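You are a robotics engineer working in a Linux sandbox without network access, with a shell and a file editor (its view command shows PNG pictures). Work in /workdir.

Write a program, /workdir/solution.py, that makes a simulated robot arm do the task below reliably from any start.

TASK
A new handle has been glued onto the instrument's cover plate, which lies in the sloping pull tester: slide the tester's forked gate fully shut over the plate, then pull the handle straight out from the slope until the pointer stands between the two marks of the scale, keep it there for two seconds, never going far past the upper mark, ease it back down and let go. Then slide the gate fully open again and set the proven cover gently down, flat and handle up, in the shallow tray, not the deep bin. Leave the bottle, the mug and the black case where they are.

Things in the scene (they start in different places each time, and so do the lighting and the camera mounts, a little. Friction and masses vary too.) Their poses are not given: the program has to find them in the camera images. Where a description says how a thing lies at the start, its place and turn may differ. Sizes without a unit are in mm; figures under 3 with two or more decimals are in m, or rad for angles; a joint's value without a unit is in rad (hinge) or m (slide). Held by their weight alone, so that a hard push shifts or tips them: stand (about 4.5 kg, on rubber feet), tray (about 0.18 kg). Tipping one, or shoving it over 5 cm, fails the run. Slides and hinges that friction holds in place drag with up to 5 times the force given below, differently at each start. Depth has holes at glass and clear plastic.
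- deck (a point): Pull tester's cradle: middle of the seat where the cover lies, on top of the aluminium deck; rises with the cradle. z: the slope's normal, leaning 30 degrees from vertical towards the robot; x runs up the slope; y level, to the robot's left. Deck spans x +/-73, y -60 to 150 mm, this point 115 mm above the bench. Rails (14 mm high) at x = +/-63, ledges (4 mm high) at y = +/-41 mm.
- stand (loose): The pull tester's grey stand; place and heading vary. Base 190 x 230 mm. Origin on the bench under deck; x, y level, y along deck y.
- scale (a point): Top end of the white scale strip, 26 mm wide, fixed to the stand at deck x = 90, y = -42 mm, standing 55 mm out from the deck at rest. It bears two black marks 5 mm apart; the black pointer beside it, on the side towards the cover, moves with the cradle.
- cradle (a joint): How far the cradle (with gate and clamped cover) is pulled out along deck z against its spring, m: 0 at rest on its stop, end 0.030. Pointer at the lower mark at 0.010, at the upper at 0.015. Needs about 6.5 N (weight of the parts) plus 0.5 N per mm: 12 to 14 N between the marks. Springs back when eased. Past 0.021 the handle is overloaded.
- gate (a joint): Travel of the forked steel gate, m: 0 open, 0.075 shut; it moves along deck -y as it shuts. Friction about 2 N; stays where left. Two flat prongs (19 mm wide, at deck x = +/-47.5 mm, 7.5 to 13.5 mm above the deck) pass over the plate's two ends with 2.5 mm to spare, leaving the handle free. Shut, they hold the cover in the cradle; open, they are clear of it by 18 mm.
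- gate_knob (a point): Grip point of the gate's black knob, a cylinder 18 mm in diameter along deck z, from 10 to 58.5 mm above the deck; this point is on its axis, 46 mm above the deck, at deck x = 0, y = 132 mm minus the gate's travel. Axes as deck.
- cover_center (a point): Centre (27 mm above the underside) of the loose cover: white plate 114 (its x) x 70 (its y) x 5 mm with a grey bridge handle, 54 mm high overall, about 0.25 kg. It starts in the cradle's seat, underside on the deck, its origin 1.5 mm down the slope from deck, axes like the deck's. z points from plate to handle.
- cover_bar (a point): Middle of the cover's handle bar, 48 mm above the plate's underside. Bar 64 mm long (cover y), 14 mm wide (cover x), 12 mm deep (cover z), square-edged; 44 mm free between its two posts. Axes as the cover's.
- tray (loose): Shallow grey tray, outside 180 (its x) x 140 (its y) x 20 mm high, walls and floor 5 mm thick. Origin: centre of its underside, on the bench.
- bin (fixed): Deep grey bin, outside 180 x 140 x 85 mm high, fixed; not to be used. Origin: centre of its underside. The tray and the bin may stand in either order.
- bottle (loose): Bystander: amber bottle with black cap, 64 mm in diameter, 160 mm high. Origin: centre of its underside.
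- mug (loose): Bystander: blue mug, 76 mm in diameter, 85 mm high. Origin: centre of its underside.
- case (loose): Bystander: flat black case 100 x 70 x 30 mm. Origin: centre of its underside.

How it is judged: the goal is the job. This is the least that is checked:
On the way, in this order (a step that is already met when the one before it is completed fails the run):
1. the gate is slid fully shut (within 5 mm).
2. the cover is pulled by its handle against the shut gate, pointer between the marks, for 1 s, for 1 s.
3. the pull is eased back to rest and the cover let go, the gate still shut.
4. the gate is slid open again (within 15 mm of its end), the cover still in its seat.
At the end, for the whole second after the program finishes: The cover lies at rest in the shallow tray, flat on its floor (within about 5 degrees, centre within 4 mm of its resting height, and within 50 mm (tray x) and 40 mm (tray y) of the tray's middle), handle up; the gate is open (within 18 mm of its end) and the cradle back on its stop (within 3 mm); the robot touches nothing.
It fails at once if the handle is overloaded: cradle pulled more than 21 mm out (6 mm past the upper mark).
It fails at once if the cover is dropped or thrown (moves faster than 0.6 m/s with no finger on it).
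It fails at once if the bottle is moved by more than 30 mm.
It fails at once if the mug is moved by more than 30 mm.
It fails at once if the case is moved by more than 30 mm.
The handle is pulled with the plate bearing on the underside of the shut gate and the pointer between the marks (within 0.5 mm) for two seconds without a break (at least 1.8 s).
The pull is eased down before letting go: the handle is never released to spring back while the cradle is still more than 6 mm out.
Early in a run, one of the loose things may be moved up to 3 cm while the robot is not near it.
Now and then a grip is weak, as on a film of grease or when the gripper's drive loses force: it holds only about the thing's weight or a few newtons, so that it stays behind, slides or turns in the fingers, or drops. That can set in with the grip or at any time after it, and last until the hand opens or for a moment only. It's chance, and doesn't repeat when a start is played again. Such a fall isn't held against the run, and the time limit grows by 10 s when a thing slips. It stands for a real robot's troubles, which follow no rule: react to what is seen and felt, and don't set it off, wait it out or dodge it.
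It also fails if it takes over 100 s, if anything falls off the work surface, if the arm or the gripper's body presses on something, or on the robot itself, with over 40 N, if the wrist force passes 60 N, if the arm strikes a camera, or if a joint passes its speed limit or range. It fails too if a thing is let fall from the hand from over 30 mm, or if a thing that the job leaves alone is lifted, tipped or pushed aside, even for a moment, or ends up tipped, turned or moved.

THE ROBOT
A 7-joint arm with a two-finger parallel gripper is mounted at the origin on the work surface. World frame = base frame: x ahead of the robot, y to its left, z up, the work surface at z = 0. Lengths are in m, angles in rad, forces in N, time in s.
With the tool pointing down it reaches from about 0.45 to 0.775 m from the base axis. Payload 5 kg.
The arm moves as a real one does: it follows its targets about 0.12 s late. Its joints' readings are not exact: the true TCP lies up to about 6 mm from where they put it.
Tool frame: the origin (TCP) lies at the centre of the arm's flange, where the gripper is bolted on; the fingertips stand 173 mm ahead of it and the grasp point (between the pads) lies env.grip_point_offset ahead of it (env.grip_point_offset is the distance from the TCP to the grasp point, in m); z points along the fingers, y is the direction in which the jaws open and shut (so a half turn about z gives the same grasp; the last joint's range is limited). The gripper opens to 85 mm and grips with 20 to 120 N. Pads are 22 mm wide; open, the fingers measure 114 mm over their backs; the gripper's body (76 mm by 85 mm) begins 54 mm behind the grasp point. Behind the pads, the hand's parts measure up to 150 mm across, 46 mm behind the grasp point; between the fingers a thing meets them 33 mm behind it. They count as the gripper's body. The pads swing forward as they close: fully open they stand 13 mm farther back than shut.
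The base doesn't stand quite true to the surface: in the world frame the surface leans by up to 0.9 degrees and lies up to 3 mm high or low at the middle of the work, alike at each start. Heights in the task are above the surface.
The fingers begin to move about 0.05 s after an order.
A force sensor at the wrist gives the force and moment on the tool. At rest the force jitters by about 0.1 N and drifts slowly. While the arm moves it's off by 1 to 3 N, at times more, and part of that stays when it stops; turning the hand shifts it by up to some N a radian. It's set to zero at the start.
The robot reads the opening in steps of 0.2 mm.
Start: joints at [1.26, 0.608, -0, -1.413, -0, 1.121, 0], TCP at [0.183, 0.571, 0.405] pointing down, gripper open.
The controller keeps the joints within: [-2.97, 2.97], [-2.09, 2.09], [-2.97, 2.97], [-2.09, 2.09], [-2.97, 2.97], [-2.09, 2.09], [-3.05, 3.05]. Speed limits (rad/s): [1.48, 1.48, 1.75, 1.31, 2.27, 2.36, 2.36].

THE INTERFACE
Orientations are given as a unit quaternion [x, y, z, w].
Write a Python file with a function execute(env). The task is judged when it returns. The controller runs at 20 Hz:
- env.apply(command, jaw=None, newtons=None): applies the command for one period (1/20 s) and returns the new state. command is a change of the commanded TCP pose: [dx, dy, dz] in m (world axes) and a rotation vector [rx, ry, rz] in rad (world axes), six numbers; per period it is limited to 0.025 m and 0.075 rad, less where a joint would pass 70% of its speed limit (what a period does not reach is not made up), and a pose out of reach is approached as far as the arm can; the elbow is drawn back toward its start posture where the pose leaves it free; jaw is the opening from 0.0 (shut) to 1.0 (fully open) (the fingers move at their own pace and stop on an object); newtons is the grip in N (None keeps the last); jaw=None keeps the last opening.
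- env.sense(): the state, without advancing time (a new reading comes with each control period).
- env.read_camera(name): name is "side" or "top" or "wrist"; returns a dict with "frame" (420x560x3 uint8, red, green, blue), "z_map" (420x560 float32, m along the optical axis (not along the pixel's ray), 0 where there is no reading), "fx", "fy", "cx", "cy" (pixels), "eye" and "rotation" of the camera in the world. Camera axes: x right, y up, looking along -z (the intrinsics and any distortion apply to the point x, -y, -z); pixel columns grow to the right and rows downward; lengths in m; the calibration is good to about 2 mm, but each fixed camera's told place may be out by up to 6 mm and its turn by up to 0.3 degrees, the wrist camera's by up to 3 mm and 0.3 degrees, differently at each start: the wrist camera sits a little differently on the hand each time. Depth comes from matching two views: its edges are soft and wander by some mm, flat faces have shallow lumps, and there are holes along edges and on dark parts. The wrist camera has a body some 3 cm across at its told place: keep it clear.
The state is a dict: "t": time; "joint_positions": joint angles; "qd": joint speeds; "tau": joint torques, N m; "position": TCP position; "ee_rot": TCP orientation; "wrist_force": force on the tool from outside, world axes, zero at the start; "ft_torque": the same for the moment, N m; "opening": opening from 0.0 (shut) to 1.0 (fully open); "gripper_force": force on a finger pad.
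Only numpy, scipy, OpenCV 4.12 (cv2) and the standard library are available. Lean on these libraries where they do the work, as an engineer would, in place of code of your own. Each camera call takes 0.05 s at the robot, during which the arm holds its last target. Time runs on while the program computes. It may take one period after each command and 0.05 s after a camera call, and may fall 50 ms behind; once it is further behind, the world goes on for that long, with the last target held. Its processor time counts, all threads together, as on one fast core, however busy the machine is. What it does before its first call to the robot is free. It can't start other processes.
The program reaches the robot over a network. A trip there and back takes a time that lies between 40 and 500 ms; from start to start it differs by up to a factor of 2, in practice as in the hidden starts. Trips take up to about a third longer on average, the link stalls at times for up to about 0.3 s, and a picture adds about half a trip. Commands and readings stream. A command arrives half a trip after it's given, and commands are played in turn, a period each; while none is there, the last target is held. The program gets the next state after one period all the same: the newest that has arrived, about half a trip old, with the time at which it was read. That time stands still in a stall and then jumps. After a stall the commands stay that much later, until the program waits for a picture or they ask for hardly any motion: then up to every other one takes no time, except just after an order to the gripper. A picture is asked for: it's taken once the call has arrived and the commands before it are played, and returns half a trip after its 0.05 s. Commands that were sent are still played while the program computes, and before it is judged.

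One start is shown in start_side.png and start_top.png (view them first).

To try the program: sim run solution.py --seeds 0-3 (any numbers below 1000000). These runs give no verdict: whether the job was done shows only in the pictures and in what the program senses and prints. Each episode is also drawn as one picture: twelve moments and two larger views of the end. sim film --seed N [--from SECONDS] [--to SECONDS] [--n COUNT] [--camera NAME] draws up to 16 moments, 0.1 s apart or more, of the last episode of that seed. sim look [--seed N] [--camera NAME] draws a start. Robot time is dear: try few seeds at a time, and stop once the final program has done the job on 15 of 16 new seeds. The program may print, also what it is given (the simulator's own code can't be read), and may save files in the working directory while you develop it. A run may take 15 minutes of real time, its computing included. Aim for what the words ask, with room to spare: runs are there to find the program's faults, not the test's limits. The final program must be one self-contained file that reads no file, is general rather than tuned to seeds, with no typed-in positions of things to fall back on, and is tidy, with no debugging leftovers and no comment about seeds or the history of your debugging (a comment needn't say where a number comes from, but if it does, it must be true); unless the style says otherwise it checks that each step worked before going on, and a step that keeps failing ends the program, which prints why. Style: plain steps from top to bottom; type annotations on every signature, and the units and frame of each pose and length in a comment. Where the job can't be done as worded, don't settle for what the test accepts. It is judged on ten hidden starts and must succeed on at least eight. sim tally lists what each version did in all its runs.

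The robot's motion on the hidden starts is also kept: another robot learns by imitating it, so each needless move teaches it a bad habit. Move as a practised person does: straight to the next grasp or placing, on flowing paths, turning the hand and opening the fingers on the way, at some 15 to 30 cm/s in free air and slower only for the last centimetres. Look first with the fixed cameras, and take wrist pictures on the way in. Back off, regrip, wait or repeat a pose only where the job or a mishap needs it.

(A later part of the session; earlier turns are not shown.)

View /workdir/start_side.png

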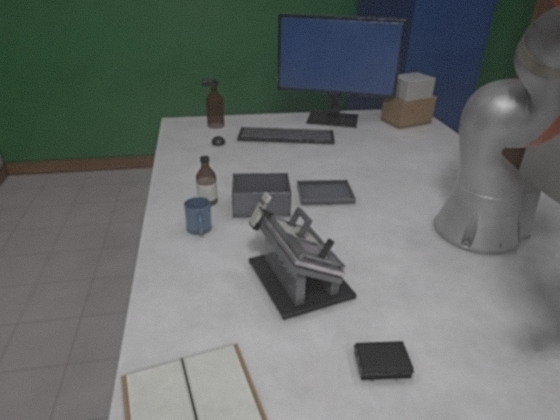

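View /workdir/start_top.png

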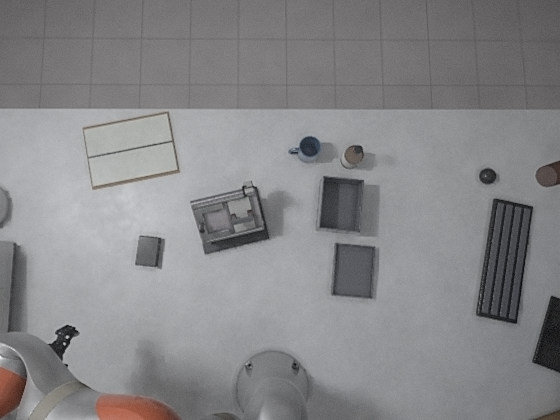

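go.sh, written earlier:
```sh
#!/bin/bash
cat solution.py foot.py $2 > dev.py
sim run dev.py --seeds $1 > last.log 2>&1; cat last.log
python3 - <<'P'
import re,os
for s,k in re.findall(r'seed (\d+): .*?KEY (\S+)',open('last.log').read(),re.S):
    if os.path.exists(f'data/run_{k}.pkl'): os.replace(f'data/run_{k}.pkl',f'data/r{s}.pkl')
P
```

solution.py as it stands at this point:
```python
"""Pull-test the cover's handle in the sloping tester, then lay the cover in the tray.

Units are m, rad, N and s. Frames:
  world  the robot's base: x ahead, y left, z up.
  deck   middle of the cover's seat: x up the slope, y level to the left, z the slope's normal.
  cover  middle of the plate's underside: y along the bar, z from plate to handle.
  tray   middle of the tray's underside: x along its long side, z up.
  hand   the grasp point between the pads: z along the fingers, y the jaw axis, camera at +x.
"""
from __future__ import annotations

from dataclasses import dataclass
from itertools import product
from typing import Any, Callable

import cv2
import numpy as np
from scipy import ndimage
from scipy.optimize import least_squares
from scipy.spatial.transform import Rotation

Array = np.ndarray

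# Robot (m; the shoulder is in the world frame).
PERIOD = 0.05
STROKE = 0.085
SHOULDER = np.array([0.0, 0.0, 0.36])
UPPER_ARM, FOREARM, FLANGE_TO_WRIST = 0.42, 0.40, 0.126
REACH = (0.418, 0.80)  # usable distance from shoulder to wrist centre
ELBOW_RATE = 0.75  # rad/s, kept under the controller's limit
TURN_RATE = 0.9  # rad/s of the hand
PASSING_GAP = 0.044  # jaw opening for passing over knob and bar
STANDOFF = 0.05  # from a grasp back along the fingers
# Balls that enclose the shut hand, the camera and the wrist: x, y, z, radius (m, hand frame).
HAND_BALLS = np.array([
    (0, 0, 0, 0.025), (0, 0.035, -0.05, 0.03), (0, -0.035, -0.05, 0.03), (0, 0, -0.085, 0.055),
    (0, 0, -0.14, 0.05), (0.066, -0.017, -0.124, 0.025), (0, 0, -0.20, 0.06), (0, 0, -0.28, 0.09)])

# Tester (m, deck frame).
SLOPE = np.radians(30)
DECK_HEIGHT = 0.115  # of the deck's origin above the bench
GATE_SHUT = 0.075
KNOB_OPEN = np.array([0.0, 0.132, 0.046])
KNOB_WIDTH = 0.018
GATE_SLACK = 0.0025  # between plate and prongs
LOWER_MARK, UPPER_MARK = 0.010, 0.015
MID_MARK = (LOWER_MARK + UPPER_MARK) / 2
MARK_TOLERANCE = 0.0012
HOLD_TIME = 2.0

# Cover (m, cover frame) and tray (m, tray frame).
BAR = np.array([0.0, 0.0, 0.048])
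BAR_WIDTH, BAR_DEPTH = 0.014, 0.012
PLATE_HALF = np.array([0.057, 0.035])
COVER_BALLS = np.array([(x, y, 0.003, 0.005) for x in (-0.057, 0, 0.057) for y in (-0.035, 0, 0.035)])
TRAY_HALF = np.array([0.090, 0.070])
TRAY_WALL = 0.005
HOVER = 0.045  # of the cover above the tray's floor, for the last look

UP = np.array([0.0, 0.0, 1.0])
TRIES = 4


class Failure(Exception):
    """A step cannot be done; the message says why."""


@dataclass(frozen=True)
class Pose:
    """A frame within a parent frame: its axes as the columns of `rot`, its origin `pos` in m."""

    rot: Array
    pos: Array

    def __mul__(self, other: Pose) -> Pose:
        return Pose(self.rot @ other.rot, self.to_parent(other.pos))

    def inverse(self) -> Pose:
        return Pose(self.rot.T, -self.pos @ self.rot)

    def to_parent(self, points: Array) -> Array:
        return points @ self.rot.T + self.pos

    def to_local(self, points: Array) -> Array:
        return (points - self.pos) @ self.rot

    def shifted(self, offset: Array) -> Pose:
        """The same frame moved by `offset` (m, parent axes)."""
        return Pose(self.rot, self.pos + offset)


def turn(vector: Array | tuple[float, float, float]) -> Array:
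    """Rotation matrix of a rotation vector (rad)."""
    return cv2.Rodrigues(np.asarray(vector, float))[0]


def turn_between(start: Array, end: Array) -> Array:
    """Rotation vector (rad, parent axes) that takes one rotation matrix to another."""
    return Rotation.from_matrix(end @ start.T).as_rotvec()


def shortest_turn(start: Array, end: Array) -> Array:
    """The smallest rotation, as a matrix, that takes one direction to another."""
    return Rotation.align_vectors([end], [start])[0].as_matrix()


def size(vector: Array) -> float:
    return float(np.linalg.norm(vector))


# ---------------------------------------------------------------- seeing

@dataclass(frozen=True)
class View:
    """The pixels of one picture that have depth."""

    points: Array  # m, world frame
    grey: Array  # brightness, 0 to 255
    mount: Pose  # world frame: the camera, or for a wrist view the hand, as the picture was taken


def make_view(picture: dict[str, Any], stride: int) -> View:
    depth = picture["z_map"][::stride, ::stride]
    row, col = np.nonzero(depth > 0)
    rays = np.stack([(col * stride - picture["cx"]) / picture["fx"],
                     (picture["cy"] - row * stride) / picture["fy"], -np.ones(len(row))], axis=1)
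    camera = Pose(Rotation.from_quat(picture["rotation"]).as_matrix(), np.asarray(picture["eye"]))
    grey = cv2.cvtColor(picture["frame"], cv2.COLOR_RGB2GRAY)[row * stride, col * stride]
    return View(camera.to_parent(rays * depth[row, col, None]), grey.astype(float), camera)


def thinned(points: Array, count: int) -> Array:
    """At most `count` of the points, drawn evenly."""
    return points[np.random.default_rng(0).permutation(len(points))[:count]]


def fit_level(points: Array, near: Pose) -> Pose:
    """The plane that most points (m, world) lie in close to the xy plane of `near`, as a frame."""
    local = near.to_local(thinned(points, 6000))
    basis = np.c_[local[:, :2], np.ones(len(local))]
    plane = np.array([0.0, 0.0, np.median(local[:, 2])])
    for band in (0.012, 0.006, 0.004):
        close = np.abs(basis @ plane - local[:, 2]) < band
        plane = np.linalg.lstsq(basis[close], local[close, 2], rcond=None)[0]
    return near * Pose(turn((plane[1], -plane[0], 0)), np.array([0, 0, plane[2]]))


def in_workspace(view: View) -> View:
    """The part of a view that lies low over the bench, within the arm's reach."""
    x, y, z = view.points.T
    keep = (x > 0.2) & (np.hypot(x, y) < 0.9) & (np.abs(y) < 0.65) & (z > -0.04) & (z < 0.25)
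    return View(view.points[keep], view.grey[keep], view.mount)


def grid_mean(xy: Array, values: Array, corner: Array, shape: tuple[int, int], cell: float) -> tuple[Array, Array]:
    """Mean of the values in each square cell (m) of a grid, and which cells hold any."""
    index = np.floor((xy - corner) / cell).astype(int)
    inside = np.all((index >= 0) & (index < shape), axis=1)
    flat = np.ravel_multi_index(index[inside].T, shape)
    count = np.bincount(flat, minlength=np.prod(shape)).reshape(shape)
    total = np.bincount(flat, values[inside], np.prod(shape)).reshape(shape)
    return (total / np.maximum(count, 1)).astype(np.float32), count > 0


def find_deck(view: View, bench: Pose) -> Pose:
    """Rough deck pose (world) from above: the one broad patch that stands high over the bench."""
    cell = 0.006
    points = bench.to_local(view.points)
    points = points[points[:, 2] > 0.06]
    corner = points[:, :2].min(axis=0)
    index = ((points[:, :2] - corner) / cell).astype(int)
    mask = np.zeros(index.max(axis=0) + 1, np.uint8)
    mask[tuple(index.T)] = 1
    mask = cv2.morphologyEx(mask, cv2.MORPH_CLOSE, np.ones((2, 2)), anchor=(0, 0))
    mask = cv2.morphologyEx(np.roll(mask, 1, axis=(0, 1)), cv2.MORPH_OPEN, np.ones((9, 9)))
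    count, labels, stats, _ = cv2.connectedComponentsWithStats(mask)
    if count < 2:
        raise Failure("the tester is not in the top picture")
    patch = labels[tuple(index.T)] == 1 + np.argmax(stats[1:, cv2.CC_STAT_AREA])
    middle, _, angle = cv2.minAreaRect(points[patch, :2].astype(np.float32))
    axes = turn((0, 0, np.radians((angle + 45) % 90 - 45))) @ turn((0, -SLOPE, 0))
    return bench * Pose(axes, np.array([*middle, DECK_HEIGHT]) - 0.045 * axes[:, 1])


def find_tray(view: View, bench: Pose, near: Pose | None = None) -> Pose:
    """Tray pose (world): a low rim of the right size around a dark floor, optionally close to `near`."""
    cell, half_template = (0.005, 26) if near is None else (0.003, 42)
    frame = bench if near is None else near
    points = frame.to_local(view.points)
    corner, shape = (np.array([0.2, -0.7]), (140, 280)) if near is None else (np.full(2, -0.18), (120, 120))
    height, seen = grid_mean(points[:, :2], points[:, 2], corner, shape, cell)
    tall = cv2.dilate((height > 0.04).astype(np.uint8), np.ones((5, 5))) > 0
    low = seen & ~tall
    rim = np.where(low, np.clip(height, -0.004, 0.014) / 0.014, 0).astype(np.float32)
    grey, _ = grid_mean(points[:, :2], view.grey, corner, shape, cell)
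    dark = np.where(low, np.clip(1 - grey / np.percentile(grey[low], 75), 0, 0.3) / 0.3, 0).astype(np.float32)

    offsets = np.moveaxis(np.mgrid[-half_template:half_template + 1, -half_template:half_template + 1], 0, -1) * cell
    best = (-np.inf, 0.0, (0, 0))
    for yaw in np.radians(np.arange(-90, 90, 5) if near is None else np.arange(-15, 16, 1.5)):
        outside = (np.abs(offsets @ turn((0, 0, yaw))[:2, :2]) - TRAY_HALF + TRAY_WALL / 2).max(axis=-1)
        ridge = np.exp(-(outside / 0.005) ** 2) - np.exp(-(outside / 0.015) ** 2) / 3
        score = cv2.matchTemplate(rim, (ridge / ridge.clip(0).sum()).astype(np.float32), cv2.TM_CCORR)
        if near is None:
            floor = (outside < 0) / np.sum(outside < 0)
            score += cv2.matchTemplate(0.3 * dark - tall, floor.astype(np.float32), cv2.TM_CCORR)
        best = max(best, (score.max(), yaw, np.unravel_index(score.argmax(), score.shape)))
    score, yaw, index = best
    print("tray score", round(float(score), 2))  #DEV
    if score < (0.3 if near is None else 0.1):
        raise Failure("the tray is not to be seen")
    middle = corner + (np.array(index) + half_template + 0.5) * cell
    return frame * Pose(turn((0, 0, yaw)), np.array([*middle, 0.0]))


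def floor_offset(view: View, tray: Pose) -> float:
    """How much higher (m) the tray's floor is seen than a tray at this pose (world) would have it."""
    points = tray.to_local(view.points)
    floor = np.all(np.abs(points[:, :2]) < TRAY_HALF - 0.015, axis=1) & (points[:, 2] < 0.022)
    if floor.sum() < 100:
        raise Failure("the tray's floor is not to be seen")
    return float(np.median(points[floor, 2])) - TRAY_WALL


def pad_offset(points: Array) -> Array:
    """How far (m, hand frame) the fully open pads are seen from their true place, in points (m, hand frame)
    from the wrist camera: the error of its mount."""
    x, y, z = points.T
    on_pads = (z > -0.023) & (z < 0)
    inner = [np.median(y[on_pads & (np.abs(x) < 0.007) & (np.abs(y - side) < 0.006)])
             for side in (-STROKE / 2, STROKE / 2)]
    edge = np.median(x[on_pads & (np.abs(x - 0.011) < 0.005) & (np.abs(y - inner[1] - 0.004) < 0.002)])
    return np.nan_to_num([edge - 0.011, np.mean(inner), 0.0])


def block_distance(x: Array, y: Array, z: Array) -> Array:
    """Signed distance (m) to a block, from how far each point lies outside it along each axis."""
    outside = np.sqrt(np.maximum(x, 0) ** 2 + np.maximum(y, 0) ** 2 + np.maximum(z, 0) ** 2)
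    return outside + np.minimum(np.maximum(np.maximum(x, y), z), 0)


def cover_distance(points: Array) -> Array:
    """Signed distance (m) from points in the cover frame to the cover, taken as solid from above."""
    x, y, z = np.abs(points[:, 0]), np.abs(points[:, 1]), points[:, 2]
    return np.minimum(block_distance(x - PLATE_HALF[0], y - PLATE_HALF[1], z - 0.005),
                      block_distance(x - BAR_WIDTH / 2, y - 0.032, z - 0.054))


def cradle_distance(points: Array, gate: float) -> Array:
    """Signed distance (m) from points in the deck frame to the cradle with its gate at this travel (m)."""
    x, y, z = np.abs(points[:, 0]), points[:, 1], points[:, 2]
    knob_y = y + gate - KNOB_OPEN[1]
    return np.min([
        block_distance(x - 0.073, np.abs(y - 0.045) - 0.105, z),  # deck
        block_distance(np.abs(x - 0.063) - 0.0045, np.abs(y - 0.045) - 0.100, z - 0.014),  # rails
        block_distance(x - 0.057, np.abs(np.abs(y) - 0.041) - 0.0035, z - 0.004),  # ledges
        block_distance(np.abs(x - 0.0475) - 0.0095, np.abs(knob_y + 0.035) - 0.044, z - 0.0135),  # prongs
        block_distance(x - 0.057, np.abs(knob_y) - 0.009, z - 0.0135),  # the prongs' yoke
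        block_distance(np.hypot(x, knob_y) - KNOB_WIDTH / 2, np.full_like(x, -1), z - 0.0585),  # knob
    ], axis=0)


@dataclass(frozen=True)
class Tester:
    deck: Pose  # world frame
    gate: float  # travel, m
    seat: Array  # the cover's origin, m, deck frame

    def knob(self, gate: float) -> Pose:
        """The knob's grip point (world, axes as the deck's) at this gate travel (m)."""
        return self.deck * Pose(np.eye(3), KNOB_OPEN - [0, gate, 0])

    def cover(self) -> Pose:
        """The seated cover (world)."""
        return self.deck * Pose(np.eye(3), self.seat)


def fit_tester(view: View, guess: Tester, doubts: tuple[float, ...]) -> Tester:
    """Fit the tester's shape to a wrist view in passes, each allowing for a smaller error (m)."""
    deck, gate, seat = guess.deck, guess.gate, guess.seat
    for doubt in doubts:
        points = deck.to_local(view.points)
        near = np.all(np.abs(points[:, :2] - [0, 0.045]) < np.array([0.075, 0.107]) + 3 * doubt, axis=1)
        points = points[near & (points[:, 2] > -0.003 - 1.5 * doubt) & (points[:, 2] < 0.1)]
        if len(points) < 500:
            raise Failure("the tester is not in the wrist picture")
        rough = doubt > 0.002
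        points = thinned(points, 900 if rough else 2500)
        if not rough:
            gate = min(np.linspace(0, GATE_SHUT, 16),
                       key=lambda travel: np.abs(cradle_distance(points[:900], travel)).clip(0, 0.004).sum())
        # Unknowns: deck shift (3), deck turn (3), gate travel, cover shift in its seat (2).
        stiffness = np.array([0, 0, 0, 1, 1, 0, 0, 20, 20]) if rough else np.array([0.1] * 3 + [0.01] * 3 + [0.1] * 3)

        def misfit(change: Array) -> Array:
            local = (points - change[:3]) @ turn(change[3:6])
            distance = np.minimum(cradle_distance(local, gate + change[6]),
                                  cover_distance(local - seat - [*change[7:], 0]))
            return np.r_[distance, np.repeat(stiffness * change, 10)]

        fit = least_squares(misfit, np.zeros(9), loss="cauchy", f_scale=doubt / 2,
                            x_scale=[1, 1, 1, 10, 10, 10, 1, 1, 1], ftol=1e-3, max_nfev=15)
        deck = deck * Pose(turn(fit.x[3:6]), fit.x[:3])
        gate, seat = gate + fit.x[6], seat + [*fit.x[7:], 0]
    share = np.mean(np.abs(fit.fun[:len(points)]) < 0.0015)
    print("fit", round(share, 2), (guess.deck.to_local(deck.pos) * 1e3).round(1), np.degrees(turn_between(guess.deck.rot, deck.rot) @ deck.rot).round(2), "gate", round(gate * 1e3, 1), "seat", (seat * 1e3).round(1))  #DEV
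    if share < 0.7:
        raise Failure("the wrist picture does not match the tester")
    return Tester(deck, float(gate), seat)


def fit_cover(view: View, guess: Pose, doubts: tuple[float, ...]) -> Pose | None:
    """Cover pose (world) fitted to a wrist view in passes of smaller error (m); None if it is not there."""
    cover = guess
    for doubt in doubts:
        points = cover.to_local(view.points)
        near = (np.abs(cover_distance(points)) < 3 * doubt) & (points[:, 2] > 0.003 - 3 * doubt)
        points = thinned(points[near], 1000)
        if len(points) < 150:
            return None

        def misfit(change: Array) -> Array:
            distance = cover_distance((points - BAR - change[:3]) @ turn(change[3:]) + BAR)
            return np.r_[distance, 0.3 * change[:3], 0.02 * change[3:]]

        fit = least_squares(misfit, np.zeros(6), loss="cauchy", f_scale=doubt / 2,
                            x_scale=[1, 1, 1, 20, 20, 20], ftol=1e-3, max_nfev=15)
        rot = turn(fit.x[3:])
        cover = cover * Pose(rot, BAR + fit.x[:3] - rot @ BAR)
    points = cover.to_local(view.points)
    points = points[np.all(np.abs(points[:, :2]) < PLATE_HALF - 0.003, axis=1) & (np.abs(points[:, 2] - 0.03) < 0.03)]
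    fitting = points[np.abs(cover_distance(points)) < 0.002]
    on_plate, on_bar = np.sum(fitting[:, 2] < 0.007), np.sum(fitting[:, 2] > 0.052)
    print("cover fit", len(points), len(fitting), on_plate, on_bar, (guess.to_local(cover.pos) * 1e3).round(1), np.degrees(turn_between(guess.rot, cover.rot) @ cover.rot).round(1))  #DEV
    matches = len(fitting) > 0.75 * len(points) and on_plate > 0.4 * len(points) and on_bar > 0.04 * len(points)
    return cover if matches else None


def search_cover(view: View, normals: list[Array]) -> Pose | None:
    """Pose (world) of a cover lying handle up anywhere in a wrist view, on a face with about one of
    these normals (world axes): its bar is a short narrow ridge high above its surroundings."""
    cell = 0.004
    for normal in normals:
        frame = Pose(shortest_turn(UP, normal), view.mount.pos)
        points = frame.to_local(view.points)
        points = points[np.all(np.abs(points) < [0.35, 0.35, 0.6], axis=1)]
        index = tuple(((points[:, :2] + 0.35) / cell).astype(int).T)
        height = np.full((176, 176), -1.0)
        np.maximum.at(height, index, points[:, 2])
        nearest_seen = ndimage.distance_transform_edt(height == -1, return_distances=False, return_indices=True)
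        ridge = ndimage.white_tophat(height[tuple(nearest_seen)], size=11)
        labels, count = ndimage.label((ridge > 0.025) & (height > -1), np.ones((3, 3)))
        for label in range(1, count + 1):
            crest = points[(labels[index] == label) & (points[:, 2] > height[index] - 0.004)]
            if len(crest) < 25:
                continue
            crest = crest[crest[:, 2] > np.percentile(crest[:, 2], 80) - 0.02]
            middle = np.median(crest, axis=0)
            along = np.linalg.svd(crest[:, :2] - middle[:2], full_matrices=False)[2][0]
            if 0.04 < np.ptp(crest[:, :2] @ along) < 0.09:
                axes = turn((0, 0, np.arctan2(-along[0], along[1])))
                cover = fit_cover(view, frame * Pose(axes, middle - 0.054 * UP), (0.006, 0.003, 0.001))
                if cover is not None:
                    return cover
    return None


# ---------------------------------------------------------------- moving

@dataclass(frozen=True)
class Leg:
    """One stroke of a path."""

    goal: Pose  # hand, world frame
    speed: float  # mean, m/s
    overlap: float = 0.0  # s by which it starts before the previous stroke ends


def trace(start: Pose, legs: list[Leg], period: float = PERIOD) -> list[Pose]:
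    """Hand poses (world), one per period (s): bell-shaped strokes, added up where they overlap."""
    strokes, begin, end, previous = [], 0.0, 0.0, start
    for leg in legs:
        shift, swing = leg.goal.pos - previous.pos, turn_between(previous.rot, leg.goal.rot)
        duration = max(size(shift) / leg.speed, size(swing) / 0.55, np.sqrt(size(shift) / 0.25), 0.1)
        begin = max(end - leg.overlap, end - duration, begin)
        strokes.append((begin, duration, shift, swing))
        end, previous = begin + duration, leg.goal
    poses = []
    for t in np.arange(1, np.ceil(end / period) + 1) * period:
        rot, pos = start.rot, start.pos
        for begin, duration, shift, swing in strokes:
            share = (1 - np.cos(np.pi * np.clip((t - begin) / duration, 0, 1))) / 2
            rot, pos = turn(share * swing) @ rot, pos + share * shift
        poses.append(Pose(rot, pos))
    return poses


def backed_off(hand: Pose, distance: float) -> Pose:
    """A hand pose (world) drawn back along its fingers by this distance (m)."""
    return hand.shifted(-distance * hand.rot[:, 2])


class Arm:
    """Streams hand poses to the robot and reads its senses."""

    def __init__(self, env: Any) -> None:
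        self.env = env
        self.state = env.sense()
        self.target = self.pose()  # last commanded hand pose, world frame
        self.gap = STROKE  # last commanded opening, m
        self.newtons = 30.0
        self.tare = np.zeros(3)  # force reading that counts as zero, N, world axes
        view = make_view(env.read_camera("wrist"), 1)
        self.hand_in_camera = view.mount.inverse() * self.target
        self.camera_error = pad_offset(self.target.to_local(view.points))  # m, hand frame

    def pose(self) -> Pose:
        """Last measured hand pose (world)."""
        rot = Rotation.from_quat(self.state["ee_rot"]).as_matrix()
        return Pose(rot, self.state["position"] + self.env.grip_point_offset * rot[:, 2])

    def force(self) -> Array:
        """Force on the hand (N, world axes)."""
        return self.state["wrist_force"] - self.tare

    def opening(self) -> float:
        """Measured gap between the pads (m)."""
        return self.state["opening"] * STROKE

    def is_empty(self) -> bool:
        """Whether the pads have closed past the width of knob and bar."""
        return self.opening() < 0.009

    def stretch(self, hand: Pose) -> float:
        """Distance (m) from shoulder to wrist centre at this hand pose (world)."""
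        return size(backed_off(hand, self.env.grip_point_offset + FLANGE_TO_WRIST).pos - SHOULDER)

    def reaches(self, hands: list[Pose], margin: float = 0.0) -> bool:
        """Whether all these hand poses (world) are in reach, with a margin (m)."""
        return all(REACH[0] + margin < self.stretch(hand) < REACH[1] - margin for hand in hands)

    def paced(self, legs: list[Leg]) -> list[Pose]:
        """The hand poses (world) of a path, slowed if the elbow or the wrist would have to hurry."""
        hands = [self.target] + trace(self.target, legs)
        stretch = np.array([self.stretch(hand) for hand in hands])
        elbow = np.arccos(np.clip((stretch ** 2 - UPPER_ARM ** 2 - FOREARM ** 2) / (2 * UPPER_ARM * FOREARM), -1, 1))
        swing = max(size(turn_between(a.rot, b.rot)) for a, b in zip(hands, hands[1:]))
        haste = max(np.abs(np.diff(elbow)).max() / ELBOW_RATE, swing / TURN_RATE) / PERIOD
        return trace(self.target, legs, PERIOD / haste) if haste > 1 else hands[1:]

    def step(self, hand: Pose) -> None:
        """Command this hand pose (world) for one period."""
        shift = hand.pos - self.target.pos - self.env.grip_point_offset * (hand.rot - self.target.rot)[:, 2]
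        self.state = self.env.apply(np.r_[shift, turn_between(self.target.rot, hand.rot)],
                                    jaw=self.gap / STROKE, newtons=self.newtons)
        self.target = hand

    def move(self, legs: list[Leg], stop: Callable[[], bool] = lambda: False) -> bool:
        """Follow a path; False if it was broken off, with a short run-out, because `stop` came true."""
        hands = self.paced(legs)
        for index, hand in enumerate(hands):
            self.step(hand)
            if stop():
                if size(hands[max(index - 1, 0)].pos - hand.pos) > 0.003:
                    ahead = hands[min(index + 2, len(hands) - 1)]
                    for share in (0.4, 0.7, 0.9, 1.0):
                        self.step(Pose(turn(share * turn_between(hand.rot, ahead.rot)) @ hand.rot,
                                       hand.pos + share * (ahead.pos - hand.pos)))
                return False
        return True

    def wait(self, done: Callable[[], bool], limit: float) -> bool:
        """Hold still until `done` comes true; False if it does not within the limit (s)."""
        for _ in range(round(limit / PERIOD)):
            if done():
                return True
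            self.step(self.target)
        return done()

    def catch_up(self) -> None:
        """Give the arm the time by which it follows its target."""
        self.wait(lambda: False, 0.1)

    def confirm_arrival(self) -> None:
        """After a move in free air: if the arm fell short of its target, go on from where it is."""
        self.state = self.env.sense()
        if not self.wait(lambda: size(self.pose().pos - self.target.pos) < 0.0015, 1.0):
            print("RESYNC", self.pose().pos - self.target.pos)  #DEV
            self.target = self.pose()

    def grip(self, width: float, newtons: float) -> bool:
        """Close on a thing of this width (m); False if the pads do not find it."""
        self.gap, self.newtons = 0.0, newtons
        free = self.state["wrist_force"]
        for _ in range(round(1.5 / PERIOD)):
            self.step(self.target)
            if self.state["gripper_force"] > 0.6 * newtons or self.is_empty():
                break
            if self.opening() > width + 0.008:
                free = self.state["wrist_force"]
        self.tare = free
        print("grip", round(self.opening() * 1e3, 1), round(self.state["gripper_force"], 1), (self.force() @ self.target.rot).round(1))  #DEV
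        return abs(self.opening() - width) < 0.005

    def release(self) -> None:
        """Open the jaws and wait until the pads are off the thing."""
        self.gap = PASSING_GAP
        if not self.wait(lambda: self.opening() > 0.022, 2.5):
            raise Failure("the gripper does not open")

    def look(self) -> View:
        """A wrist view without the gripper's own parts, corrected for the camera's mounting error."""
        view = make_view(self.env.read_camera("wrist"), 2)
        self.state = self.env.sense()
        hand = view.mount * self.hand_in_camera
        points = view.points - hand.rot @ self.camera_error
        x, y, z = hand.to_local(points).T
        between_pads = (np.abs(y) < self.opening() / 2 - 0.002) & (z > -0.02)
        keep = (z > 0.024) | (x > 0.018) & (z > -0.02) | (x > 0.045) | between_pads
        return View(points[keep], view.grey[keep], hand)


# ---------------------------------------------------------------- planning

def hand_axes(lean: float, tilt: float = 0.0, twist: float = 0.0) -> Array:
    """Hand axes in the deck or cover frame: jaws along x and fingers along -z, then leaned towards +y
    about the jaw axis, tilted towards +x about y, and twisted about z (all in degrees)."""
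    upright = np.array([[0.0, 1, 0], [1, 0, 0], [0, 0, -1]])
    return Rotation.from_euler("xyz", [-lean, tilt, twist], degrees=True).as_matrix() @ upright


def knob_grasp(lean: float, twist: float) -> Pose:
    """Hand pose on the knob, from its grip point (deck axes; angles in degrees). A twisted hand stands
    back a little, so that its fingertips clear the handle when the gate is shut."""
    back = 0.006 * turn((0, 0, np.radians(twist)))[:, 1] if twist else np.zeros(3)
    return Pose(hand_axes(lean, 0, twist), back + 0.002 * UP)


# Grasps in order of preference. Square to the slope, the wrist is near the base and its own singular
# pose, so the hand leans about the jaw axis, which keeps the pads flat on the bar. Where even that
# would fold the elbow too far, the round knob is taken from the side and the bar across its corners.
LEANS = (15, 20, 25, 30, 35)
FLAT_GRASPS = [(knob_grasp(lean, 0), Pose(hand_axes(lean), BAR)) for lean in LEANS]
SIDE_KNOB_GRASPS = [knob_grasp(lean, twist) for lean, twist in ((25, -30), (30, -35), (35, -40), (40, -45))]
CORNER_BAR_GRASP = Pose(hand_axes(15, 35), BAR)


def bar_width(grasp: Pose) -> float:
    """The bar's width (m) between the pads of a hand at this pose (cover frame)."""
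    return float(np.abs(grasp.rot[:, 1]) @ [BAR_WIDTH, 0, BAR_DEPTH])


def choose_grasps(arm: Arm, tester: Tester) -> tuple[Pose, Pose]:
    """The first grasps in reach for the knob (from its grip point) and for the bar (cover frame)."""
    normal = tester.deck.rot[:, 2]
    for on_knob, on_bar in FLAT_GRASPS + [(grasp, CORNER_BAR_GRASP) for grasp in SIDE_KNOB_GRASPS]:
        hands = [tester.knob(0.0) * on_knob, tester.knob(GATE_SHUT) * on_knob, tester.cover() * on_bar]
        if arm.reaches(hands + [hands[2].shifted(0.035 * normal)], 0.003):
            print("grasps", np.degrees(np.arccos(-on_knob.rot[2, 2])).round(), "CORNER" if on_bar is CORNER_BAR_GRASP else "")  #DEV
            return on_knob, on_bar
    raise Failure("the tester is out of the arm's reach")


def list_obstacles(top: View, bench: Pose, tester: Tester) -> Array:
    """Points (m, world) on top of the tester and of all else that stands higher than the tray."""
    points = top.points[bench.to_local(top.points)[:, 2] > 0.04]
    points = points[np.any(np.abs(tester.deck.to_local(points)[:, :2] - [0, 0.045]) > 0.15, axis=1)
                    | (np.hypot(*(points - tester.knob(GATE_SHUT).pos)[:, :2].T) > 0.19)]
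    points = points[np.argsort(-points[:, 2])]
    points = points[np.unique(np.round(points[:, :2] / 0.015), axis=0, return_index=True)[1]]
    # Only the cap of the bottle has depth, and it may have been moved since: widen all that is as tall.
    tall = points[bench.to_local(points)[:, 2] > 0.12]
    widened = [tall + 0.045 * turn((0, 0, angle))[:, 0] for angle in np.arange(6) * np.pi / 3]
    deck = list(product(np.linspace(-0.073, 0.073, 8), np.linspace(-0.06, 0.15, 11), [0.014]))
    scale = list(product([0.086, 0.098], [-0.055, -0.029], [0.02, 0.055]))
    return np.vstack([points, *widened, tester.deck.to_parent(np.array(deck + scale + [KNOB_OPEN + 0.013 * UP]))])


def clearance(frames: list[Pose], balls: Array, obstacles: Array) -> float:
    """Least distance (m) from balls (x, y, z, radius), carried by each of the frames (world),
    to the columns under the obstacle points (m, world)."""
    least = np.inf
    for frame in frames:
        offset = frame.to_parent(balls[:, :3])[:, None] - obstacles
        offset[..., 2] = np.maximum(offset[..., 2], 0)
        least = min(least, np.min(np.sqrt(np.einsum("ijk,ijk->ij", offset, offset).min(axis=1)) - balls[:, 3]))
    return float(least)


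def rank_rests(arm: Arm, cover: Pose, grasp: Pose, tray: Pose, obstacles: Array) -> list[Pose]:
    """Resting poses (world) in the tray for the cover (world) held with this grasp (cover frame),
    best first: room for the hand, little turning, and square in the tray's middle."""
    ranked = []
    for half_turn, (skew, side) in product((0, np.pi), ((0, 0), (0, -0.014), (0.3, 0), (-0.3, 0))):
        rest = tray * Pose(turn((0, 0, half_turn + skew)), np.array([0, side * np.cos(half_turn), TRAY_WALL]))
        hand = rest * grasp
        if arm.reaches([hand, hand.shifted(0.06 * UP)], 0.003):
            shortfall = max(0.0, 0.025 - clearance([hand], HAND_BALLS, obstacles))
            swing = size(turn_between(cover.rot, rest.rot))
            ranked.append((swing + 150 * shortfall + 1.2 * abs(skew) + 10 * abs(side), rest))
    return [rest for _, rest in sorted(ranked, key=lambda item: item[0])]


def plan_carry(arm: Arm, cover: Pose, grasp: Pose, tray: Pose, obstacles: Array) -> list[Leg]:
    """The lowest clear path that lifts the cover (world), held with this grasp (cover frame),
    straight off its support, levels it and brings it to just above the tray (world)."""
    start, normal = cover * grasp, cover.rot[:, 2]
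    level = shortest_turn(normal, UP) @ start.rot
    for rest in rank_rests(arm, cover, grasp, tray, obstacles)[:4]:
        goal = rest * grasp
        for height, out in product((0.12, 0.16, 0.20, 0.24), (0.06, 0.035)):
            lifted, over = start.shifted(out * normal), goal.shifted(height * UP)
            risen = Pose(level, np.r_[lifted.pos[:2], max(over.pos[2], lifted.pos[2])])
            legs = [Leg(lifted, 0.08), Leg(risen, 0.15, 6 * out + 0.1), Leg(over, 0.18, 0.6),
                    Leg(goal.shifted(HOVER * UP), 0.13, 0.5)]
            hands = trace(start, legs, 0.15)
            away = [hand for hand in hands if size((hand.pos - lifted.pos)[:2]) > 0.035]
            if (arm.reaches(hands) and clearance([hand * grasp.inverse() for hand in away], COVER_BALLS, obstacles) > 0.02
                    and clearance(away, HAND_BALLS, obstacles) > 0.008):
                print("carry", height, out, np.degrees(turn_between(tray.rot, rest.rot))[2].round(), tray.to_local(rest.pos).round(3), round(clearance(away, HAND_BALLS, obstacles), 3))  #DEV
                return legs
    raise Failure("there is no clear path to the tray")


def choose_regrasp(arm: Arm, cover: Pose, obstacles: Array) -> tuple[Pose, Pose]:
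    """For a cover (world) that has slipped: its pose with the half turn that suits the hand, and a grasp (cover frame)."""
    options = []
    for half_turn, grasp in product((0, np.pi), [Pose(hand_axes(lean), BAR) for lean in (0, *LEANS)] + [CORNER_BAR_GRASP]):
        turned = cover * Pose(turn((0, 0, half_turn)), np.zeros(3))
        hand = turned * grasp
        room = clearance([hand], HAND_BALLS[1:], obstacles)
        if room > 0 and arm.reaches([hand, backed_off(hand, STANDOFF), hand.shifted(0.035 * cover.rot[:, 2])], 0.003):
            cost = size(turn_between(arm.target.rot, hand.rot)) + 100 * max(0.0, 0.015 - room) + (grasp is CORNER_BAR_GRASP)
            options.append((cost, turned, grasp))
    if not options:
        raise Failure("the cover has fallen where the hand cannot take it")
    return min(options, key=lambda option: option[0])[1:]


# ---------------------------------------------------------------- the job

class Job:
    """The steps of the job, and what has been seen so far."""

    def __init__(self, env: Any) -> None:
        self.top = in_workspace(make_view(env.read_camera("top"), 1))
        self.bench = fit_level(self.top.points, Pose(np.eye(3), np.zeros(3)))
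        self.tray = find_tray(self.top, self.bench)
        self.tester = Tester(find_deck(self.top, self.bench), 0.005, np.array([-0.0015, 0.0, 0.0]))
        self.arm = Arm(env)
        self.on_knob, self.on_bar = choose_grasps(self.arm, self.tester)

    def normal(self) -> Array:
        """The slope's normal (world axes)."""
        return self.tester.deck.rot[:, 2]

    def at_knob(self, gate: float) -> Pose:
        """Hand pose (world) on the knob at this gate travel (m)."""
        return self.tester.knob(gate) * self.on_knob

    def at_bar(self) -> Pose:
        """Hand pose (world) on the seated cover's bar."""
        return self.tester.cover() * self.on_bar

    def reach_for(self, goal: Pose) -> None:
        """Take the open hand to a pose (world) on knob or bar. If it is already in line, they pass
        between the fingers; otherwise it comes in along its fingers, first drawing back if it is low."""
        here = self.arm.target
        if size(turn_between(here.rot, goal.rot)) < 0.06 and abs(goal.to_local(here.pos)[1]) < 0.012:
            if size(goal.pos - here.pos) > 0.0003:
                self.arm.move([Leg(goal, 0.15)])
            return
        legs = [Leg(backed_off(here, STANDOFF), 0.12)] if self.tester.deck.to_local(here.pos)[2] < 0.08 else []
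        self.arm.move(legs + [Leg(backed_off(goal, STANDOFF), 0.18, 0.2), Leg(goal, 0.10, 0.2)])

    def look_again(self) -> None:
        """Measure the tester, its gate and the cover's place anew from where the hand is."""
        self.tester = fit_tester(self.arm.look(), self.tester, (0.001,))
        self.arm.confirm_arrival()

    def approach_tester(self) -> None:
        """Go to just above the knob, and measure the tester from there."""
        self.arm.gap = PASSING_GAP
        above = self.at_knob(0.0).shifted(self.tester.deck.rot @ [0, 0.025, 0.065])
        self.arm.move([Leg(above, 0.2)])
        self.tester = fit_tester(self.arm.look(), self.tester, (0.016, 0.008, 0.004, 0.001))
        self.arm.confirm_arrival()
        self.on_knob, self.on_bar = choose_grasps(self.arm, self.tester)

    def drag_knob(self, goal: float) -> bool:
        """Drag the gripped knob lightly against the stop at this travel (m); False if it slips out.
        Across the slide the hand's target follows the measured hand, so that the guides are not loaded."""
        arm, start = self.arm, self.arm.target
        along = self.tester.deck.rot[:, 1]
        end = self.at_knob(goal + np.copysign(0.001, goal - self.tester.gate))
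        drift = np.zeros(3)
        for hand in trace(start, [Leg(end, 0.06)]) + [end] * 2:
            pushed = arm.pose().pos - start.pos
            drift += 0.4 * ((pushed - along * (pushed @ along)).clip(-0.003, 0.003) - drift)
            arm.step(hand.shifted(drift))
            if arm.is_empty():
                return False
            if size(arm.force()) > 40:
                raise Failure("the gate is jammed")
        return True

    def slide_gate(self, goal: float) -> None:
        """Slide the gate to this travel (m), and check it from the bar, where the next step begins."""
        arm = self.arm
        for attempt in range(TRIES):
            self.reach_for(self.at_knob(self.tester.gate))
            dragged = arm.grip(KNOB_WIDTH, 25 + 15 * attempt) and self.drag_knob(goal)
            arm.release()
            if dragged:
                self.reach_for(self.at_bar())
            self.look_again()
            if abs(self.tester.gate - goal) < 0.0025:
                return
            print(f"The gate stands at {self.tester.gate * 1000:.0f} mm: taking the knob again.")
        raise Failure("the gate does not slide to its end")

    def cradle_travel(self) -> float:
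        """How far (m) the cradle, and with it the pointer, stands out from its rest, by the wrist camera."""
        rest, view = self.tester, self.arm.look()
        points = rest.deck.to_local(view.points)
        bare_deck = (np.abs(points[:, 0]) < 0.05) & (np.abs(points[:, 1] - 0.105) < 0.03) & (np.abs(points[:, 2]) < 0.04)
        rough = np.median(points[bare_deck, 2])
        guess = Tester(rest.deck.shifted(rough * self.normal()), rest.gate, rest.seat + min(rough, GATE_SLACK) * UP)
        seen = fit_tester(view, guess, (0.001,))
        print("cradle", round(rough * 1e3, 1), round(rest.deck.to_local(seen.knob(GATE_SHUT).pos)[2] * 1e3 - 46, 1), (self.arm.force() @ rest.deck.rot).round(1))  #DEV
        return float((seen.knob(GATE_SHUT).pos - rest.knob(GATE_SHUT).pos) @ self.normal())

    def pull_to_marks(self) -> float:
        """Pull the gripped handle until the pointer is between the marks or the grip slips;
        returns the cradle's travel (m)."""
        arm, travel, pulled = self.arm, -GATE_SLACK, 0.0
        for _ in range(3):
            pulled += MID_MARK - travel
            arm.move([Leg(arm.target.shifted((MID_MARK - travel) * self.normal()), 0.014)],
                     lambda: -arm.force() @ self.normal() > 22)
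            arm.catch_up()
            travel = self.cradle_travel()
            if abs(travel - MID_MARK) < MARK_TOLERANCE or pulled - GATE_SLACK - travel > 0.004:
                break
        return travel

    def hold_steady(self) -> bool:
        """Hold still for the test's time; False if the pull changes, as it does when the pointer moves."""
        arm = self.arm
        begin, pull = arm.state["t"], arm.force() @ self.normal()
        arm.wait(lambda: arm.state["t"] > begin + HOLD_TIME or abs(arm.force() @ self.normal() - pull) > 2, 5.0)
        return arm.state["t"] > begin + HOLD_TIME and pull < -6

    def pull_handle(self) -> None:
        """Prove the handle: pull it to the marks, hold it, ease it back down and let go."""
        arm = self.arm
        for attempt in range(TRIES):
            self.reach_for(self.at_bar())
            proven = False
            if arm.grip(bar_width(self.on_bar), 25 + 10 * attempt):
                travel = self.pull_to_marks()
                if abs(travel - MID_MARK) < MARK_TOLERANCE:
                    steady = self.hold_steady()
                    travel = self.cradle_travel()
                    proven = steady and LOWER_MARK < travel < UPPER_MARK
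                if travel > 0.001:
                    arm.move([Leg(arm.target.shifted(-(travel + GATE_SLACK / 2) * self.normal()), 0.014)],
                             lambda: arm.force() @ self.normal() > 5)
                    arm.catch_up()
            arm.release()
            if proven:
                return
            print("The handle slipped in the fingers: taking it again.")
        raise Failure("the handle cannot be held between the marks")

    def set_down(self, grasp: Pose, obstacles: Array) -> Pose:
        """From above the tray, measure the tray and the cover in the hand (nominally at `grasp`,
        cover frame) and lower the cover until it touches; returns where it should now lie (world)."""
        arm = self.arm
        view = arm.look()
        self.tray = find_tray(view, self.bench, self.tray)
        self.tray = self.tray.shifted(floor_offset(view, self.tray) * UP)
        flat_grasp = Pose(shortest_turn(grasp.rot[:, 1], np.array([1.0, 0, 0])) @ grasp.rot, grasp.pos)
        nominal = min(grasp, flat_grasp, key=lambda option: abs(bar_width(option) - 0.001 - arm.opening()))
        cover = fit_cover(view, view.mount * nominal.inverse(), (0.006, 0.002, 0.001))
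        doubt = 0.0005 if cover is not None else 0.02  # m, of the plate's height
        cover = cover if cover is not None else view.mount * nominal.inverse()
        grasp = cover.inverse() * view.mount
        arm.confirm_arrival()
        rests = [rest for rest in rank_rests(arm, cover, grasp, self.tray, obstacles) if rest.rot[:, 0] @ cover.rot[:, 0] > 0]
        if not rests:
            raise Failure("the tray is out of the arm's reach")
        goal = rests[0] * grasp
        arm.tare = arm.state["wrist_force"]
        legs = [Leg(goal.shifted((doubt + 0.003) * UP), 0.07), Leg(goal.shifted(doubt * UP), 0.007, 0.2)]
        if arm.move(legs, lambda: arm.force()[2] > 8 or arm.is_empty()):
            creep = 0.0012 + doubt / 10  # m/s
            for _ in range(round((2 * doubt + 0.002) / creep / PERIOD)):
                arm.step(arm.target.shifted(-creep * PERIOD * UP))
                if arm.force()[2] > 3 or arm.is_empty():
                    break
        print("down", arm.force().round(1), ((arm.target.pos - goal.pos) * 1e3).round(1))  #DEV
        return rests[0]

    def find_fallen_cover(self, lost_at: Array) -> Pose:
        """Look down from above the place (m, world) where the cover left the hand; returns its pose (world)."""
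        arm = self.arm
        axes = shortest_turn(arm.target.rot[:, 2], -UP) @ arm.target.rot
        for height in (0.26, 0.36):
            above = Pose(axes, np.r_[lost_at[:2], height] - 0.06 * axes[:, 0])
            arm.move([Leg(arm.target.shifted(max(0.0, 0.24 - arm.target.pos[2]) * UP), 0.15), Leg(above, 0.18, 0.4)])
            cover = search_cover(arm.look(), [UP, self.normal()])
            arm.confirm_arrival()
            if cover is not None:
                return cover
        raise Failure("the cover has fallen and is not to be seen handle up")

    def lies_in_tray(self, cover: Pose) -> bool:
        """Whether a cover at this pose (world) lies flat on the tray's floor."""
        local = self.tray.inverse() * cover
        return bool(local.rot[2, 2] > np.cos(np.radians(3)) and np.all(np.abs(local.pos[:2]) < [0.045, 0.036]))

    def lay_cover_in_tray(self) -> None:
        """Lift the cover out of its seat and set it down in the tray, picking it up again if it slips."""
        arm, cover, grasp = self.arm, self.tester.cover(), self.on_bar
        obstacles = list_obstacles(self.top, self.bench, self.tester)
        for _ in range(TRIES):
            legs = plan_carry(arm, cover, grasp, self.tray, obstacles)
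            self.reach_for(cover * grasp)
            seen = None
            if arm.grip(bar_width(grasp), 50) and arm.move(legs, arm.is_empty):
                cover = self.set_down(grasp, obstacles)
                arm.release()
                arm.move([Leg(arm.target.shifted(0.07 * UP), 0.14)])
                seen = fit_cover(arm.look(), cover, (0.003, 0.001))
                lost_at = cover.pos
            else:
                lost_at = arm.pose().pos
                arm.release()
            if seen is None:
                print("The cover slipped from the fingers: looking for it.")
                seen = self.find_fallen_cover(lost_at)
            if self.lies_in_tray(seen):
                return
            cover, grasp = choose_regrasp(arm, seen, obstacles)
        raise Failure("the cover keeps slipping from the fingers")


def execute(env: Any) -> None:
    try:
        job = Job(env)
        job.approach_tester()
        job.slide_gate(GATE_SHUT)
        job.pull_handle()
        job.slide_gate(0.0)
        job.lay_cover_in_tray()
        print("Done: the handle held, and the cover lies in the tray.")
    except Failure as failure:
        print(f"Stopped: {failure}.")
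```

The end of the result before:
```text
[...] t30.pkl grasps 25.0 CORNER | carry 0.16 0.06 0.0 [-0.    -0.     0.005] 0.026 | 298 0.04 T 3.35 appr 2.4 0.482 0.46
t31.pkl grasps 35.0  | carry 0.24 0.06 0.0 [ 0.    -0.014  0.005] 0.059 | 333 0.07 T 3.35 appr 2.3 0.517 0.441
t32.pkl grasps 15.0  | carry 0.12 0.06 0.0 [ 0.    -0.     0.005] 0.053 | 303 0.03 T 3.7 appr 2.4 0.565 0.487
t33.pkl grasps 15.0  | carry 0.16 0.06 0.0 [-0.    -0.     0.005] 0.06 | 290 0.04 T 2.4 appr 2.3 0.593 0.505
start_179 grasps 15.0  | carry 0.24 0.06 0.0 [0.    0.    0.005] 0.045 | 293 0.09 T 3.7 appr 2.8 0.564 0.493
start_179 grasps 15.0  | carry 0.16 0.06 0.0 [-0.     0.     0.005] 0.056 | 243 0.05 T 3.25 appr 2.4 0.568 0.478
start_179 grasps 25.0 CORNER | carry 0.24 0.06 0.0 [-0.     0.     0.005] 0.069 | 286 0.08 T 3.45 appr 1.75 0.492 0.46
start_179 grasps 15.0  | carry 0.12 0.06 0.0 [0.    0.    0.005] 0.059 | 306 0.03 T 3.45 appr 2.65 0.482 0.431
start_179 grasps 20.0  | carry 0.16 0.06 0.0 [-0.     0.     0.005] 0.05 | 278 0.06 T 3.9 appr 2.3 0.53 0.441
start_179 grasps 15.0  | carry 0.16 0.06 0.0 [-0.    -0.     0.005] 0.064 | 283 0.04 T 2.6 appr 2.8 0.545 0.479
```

```bash
cd /workdir; python3 - <<'E'
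s=open('solution.py').read()
a='''> 0.15, axis=1)
                    | (np.hypot(*(points - tester.knob(GATE_SHUT).pos)[:, :2].T) > 0.19)]'''
assert a in s
open('solution.py','w').write(s.replace(a,"> 0.15, axis=1)]"))
E
./go.sh 0-3
```

```text
seed 0: ran (24.42 s, 0.12 s of it while the program computed)
  peaks (forces smoothed over 0.04 s; joint_speed as a share of its limit): {'wrist_N': 14.58, 'joint_speed': 0.56}
  printed:
      0.2 tray score 0.72
      0.4 grasps 15.0 
      3.5 fit 0.93 [-12.2   1.9   5.9] [ 0.47  0.25 -0.42] gate 9.8 seat [-0.4  0.2  0. ]
      3.5 grasps 15.0 
      4.4 grip 17.0 26.5 [-1.3  3.8 -5.4]
      6.5 fit 0.96 [ 1.3 -1.3  1.5] [-0.05 -0.17 -0.08] gate 74.8 seat [-1.4  0.6  0. ]
      7.0 grip 13.4 26.8 [-0.8 -1.  -3.4]
      8.5 fit 0.96 [0.1 0.  0.1] [-0.06 -0.03 -0.09] gate 74.6 seat [-1.4  0.6  2.5]
      8.5 cradle 12.1 12.1 [ -0.9   0.6 -12.7]
     10.7 fit 0.96 [0.1 0.  0.1] [-0.04 -0.03 -0.14] gate 74.6 seat [-1.4  0.6  2.5]
     10.7 cradle 12.2 12.2 [ -0.7   0.7 -12.9]
     12.9 grip 17.0 26.8 [-1.6 -6.9 -6.5]
     15.6 fit 0.96 [ 0.2 -0.4 -0. ] [-0.04  0.01  0.06] gate -1.6 seat [-1.8  0.9  0. ]
     15.6 carry 0.24 0.06 0.0 [0.    0.    0.005] 0.045
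     16.0 grip 13.0 49.9 [-1.5 -1.4 -7.4]
     19.9 tray score 0.51
     19.9 cover fit 3838 3784 3078 508 [ 0.5 -0.1 -0.2] [-0.   0.1  0.7]
     21.6 down [-0.8  0.4  3.3] [ 0.   0.  -0.5]
     22.7 cover fit 2752 2724 2102 441 [ 0.2  0.9 -0.4] [ 0.5 -0.3  0.1]
     22.7 Done: the handle held, and the cover lies in the tray.
    KEY 0.44950_-0.01885
seed 1: stopped at 29.70 s: the force at the wrist passed 60 N (29.7 s, 0.16 s of it while the program computed)
  peaks (forces smoothed over 0.04 s; joint_speed as a share of its limit): {'wrist_N': 63.93, 'joint_speed': 0.58}
  printed:
      0.2 tray score 0.75
      0.5 grasps 25.0 CORNER
      2.5 fit 0.92 [-1.3 -7.4  6.3] [ 0.27 -0.17 -0.26] gate 2.5 seat [-2.2  0.5  0. ]
      2.5 grasps 25.0 CORNER
      3.6 grip 16.9 27.0 [-1.4  8.3 -7.3]
      7.5 fit 0.94 [ 3.  -2.2  1.2] [-0.18 -0.32  0.08] gate 74.5 seat [-2.1  0.1  0. ]
      8.0 grip 16.6 25.9 [ 0.6  5.6 -1.1]
      9.5 fit 0.95 [ 0.1 -0.3  0. ] [-0.07 -0.02  0.08] gate 74.2 seat [-2.2  0.2  2.5]
      9.5 cradle 11.9 11.9 [  0.8   0.5 -13.4]
     11.8 fit 0.95 [0.1 0.3 0.1] [-0.07  0.01 -0.  ] gate 74.8 seat [-2.1 -0.4  2.5]
     11.8 cradle 12.0 12.0 [  1.    0.2 -13.4]
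     15.5 grip 16.9 28.1 [-0.8 -8.   2.1]
     19.4 fit 0.94 [ 0.4 -0.6 -0.4] [-0.04 -0.01 -0.2 ] gate 4.6 seat [-1.8  0.2  0. ]
     19.4 The gate stands at 5 mm: taking the knob again.
     21.8 grip 16.4 41.9 [2.4 0.  6.5]
     24.6 fit 0.94 [ 1.6 -0.4 -1. ] [-0.28  0.06 -0.49] gate 0.2 seat [-1.8  0.3  0. ]
     24.6 carry 0.24 0.06 0.0 [-0.     0.     0.005] 0.056
     25.1 grip 15.5 48.6 [-0.6  0.5 -4.6]
     28.9 tray score 0.26
     28.9 cover fit 3171 2973 1996 571 [-0.7 -0.2 -0.1] [-0.1  0.5 -0.1]
     29.6 down [ 4.9  0.9 12.3] [0.  0.  1.2]
seed 2: ran (23.57 s, 0.13 s of it while the program computed)
  peaks (forces smoothed over 0.04 s; joint_speed as a share of its limit): {'wrist_N': 16.05, 'joint_speed': 0.46}
  printed:
      0.3 tray score 0.74
      0.5 grasps 15.0 
      3.1 fit 0.93 [-14.7   3.4   8.3] [-0.77 -0.02 -3.1 ] gate 1.8 seat [-1.2  0.7  0. ]
      3.1 grasps 15.0 
      4.0 grip 17.0 26.6 [-1.3 -1.5 -4.5]
      6.3 fit 0.96 [ 0.9 -1.2  1.3] [ 0.01 -0.13 -0.19] gate 74.4 seat [-1.5  0.2  0. ]
      6.7 grip 13.4 27.3 [-0.9 -0.3 -5.6]
      8.1 fit 0.96 [0.4 0.4 0.1] [-0.11 -0.08  0.21] gate 74.6 seat [-1.3 -0.1  2.5]
      8.1 cradle 12.2 12.1 [  0.5   1.5 -12.1]
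     10.3 fit 0.96 [ 0.3 -0.   0.2] [-0.14 -0.    0.12] gate 74.2 seat [-1.6  0.3  2.5]
     10.3 cradle 12.2 12.2 [  0.5   1.5 -12.4]
     12.5 grip 17.0 26.5 [-2.4 -4.2 -5.2]
     15.2 fit 0.95 [ 0.3 -0.1  0. ] [-0.05  0.02  0.25] gate -0.2 seat [-1.6  0.5  0. ]
     15.2 carry 0.16 0.06 0.0 [-0.     0.     0.005] 0.055
     15.6 grip 13.0 51.6 [ -2.6  -0.3 -12. ]
     19.2 tray score 0.44
     19.2 cover fit 3892 3847 3087 524 [ 0.6 -0.1 -0.1] [ 0.  -0.   0.3]
     20.9 down [-0.3 -0.4  3.1] [ 0.   0.  -0.6]
     21.9 cover fit 2777 2741 2107 429 [ 1.   0.8 -0.6] [ 0.4 -0.7  0.2]
     21.9 Done: the handle held, and the cover lies in the tray.
    KEY 0.44358_0.00862
seed 3: ran (25.1 s, 0.12 s of it while the program computed)
  peaks (forces smoothed over 0.04 s; joint_speed as a share of its limit): {'wrist_N': 27.37, 'joint_speed': 0.49}
  printed:
      0.2 tray score 0.79
      0.4 grasps 15.0 
      3.4 fit 0.93 [-10.3  11.9  -1.8] [ 1.72 -0.12  1.25] gate 0.7 seat [-2.5  0.4  0. ]
      3.4 grasps 15.0 
      4.3 grip 17.0 26.7 [-0.9  0.4 -5.8]
      6.7 fit 0.96 [ 1.3 -0.8  1.4] [-0.08 -0.23 -0.22] gate 75.6 seat [-1.6 -0.6  0. ]
      7.3 grip 13.4 27.1 [-0.4 -0.6 -5. ]
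      8.7 fit 0.96 [ 0.2 -0.7  0.1] [-0.13  0.    0.02] gate 74.8 seat [-1.6  0.3  2.5]
      8.7 cradle 12.0 12.0 [  0.4   0.1 -13.2]
     11.0 fit 0.96 [ 0.5 -0.5  0.1] [-0.1  -0.01  0.13] gate 74.9 seat [-1.8  0.1  2.5]
     11.0 cradle 12.2 12.2 [  0.6   0.2 -13.2]
     13.3 grip 17.0 26.6 [-0.9 -4.4 -6.7]
     16.2 fit 0.96 [ 0.5 -0.7  0. ] [-0.04  0.04  0.28] gate -0.2 seat [-2.1  0.2  0. ]
     16.2 carry 0.12 0.06 0.0 [0.    0.    0.005] 0.061
     16.6 grip 13.0 50.0 [-0.5 -1.  -9. ]
     20.3 tray score 0.5
     20.3 cover fit 3914 3867 3132 527 [ 0.4 -0.1 -0.1] [-0.1  0.1  0.3]
     22.3 down [-0.1 -0.   3.6] [ 0.   0.  -0.6]
     23.3 cover fit 2779 2745 2126 442 [ 0.8  0.5 -0.7] [ 0.2 -0.6 -0.3]
     23.3 Done: the handle held, and the cover lies in the tray.
    KEY 0.45661_-0.00818
seed 0 drawn, picture: /workdir/pics/film_38_0.png
seed 1 drawn, picture: /workdir/pics/film_38_1.png
seed 2 drawn, picture: /workdir/pics/film_38_2.png
seed 3 drawn, picture: /workdir/pics/film_38_3.png
4 run
```

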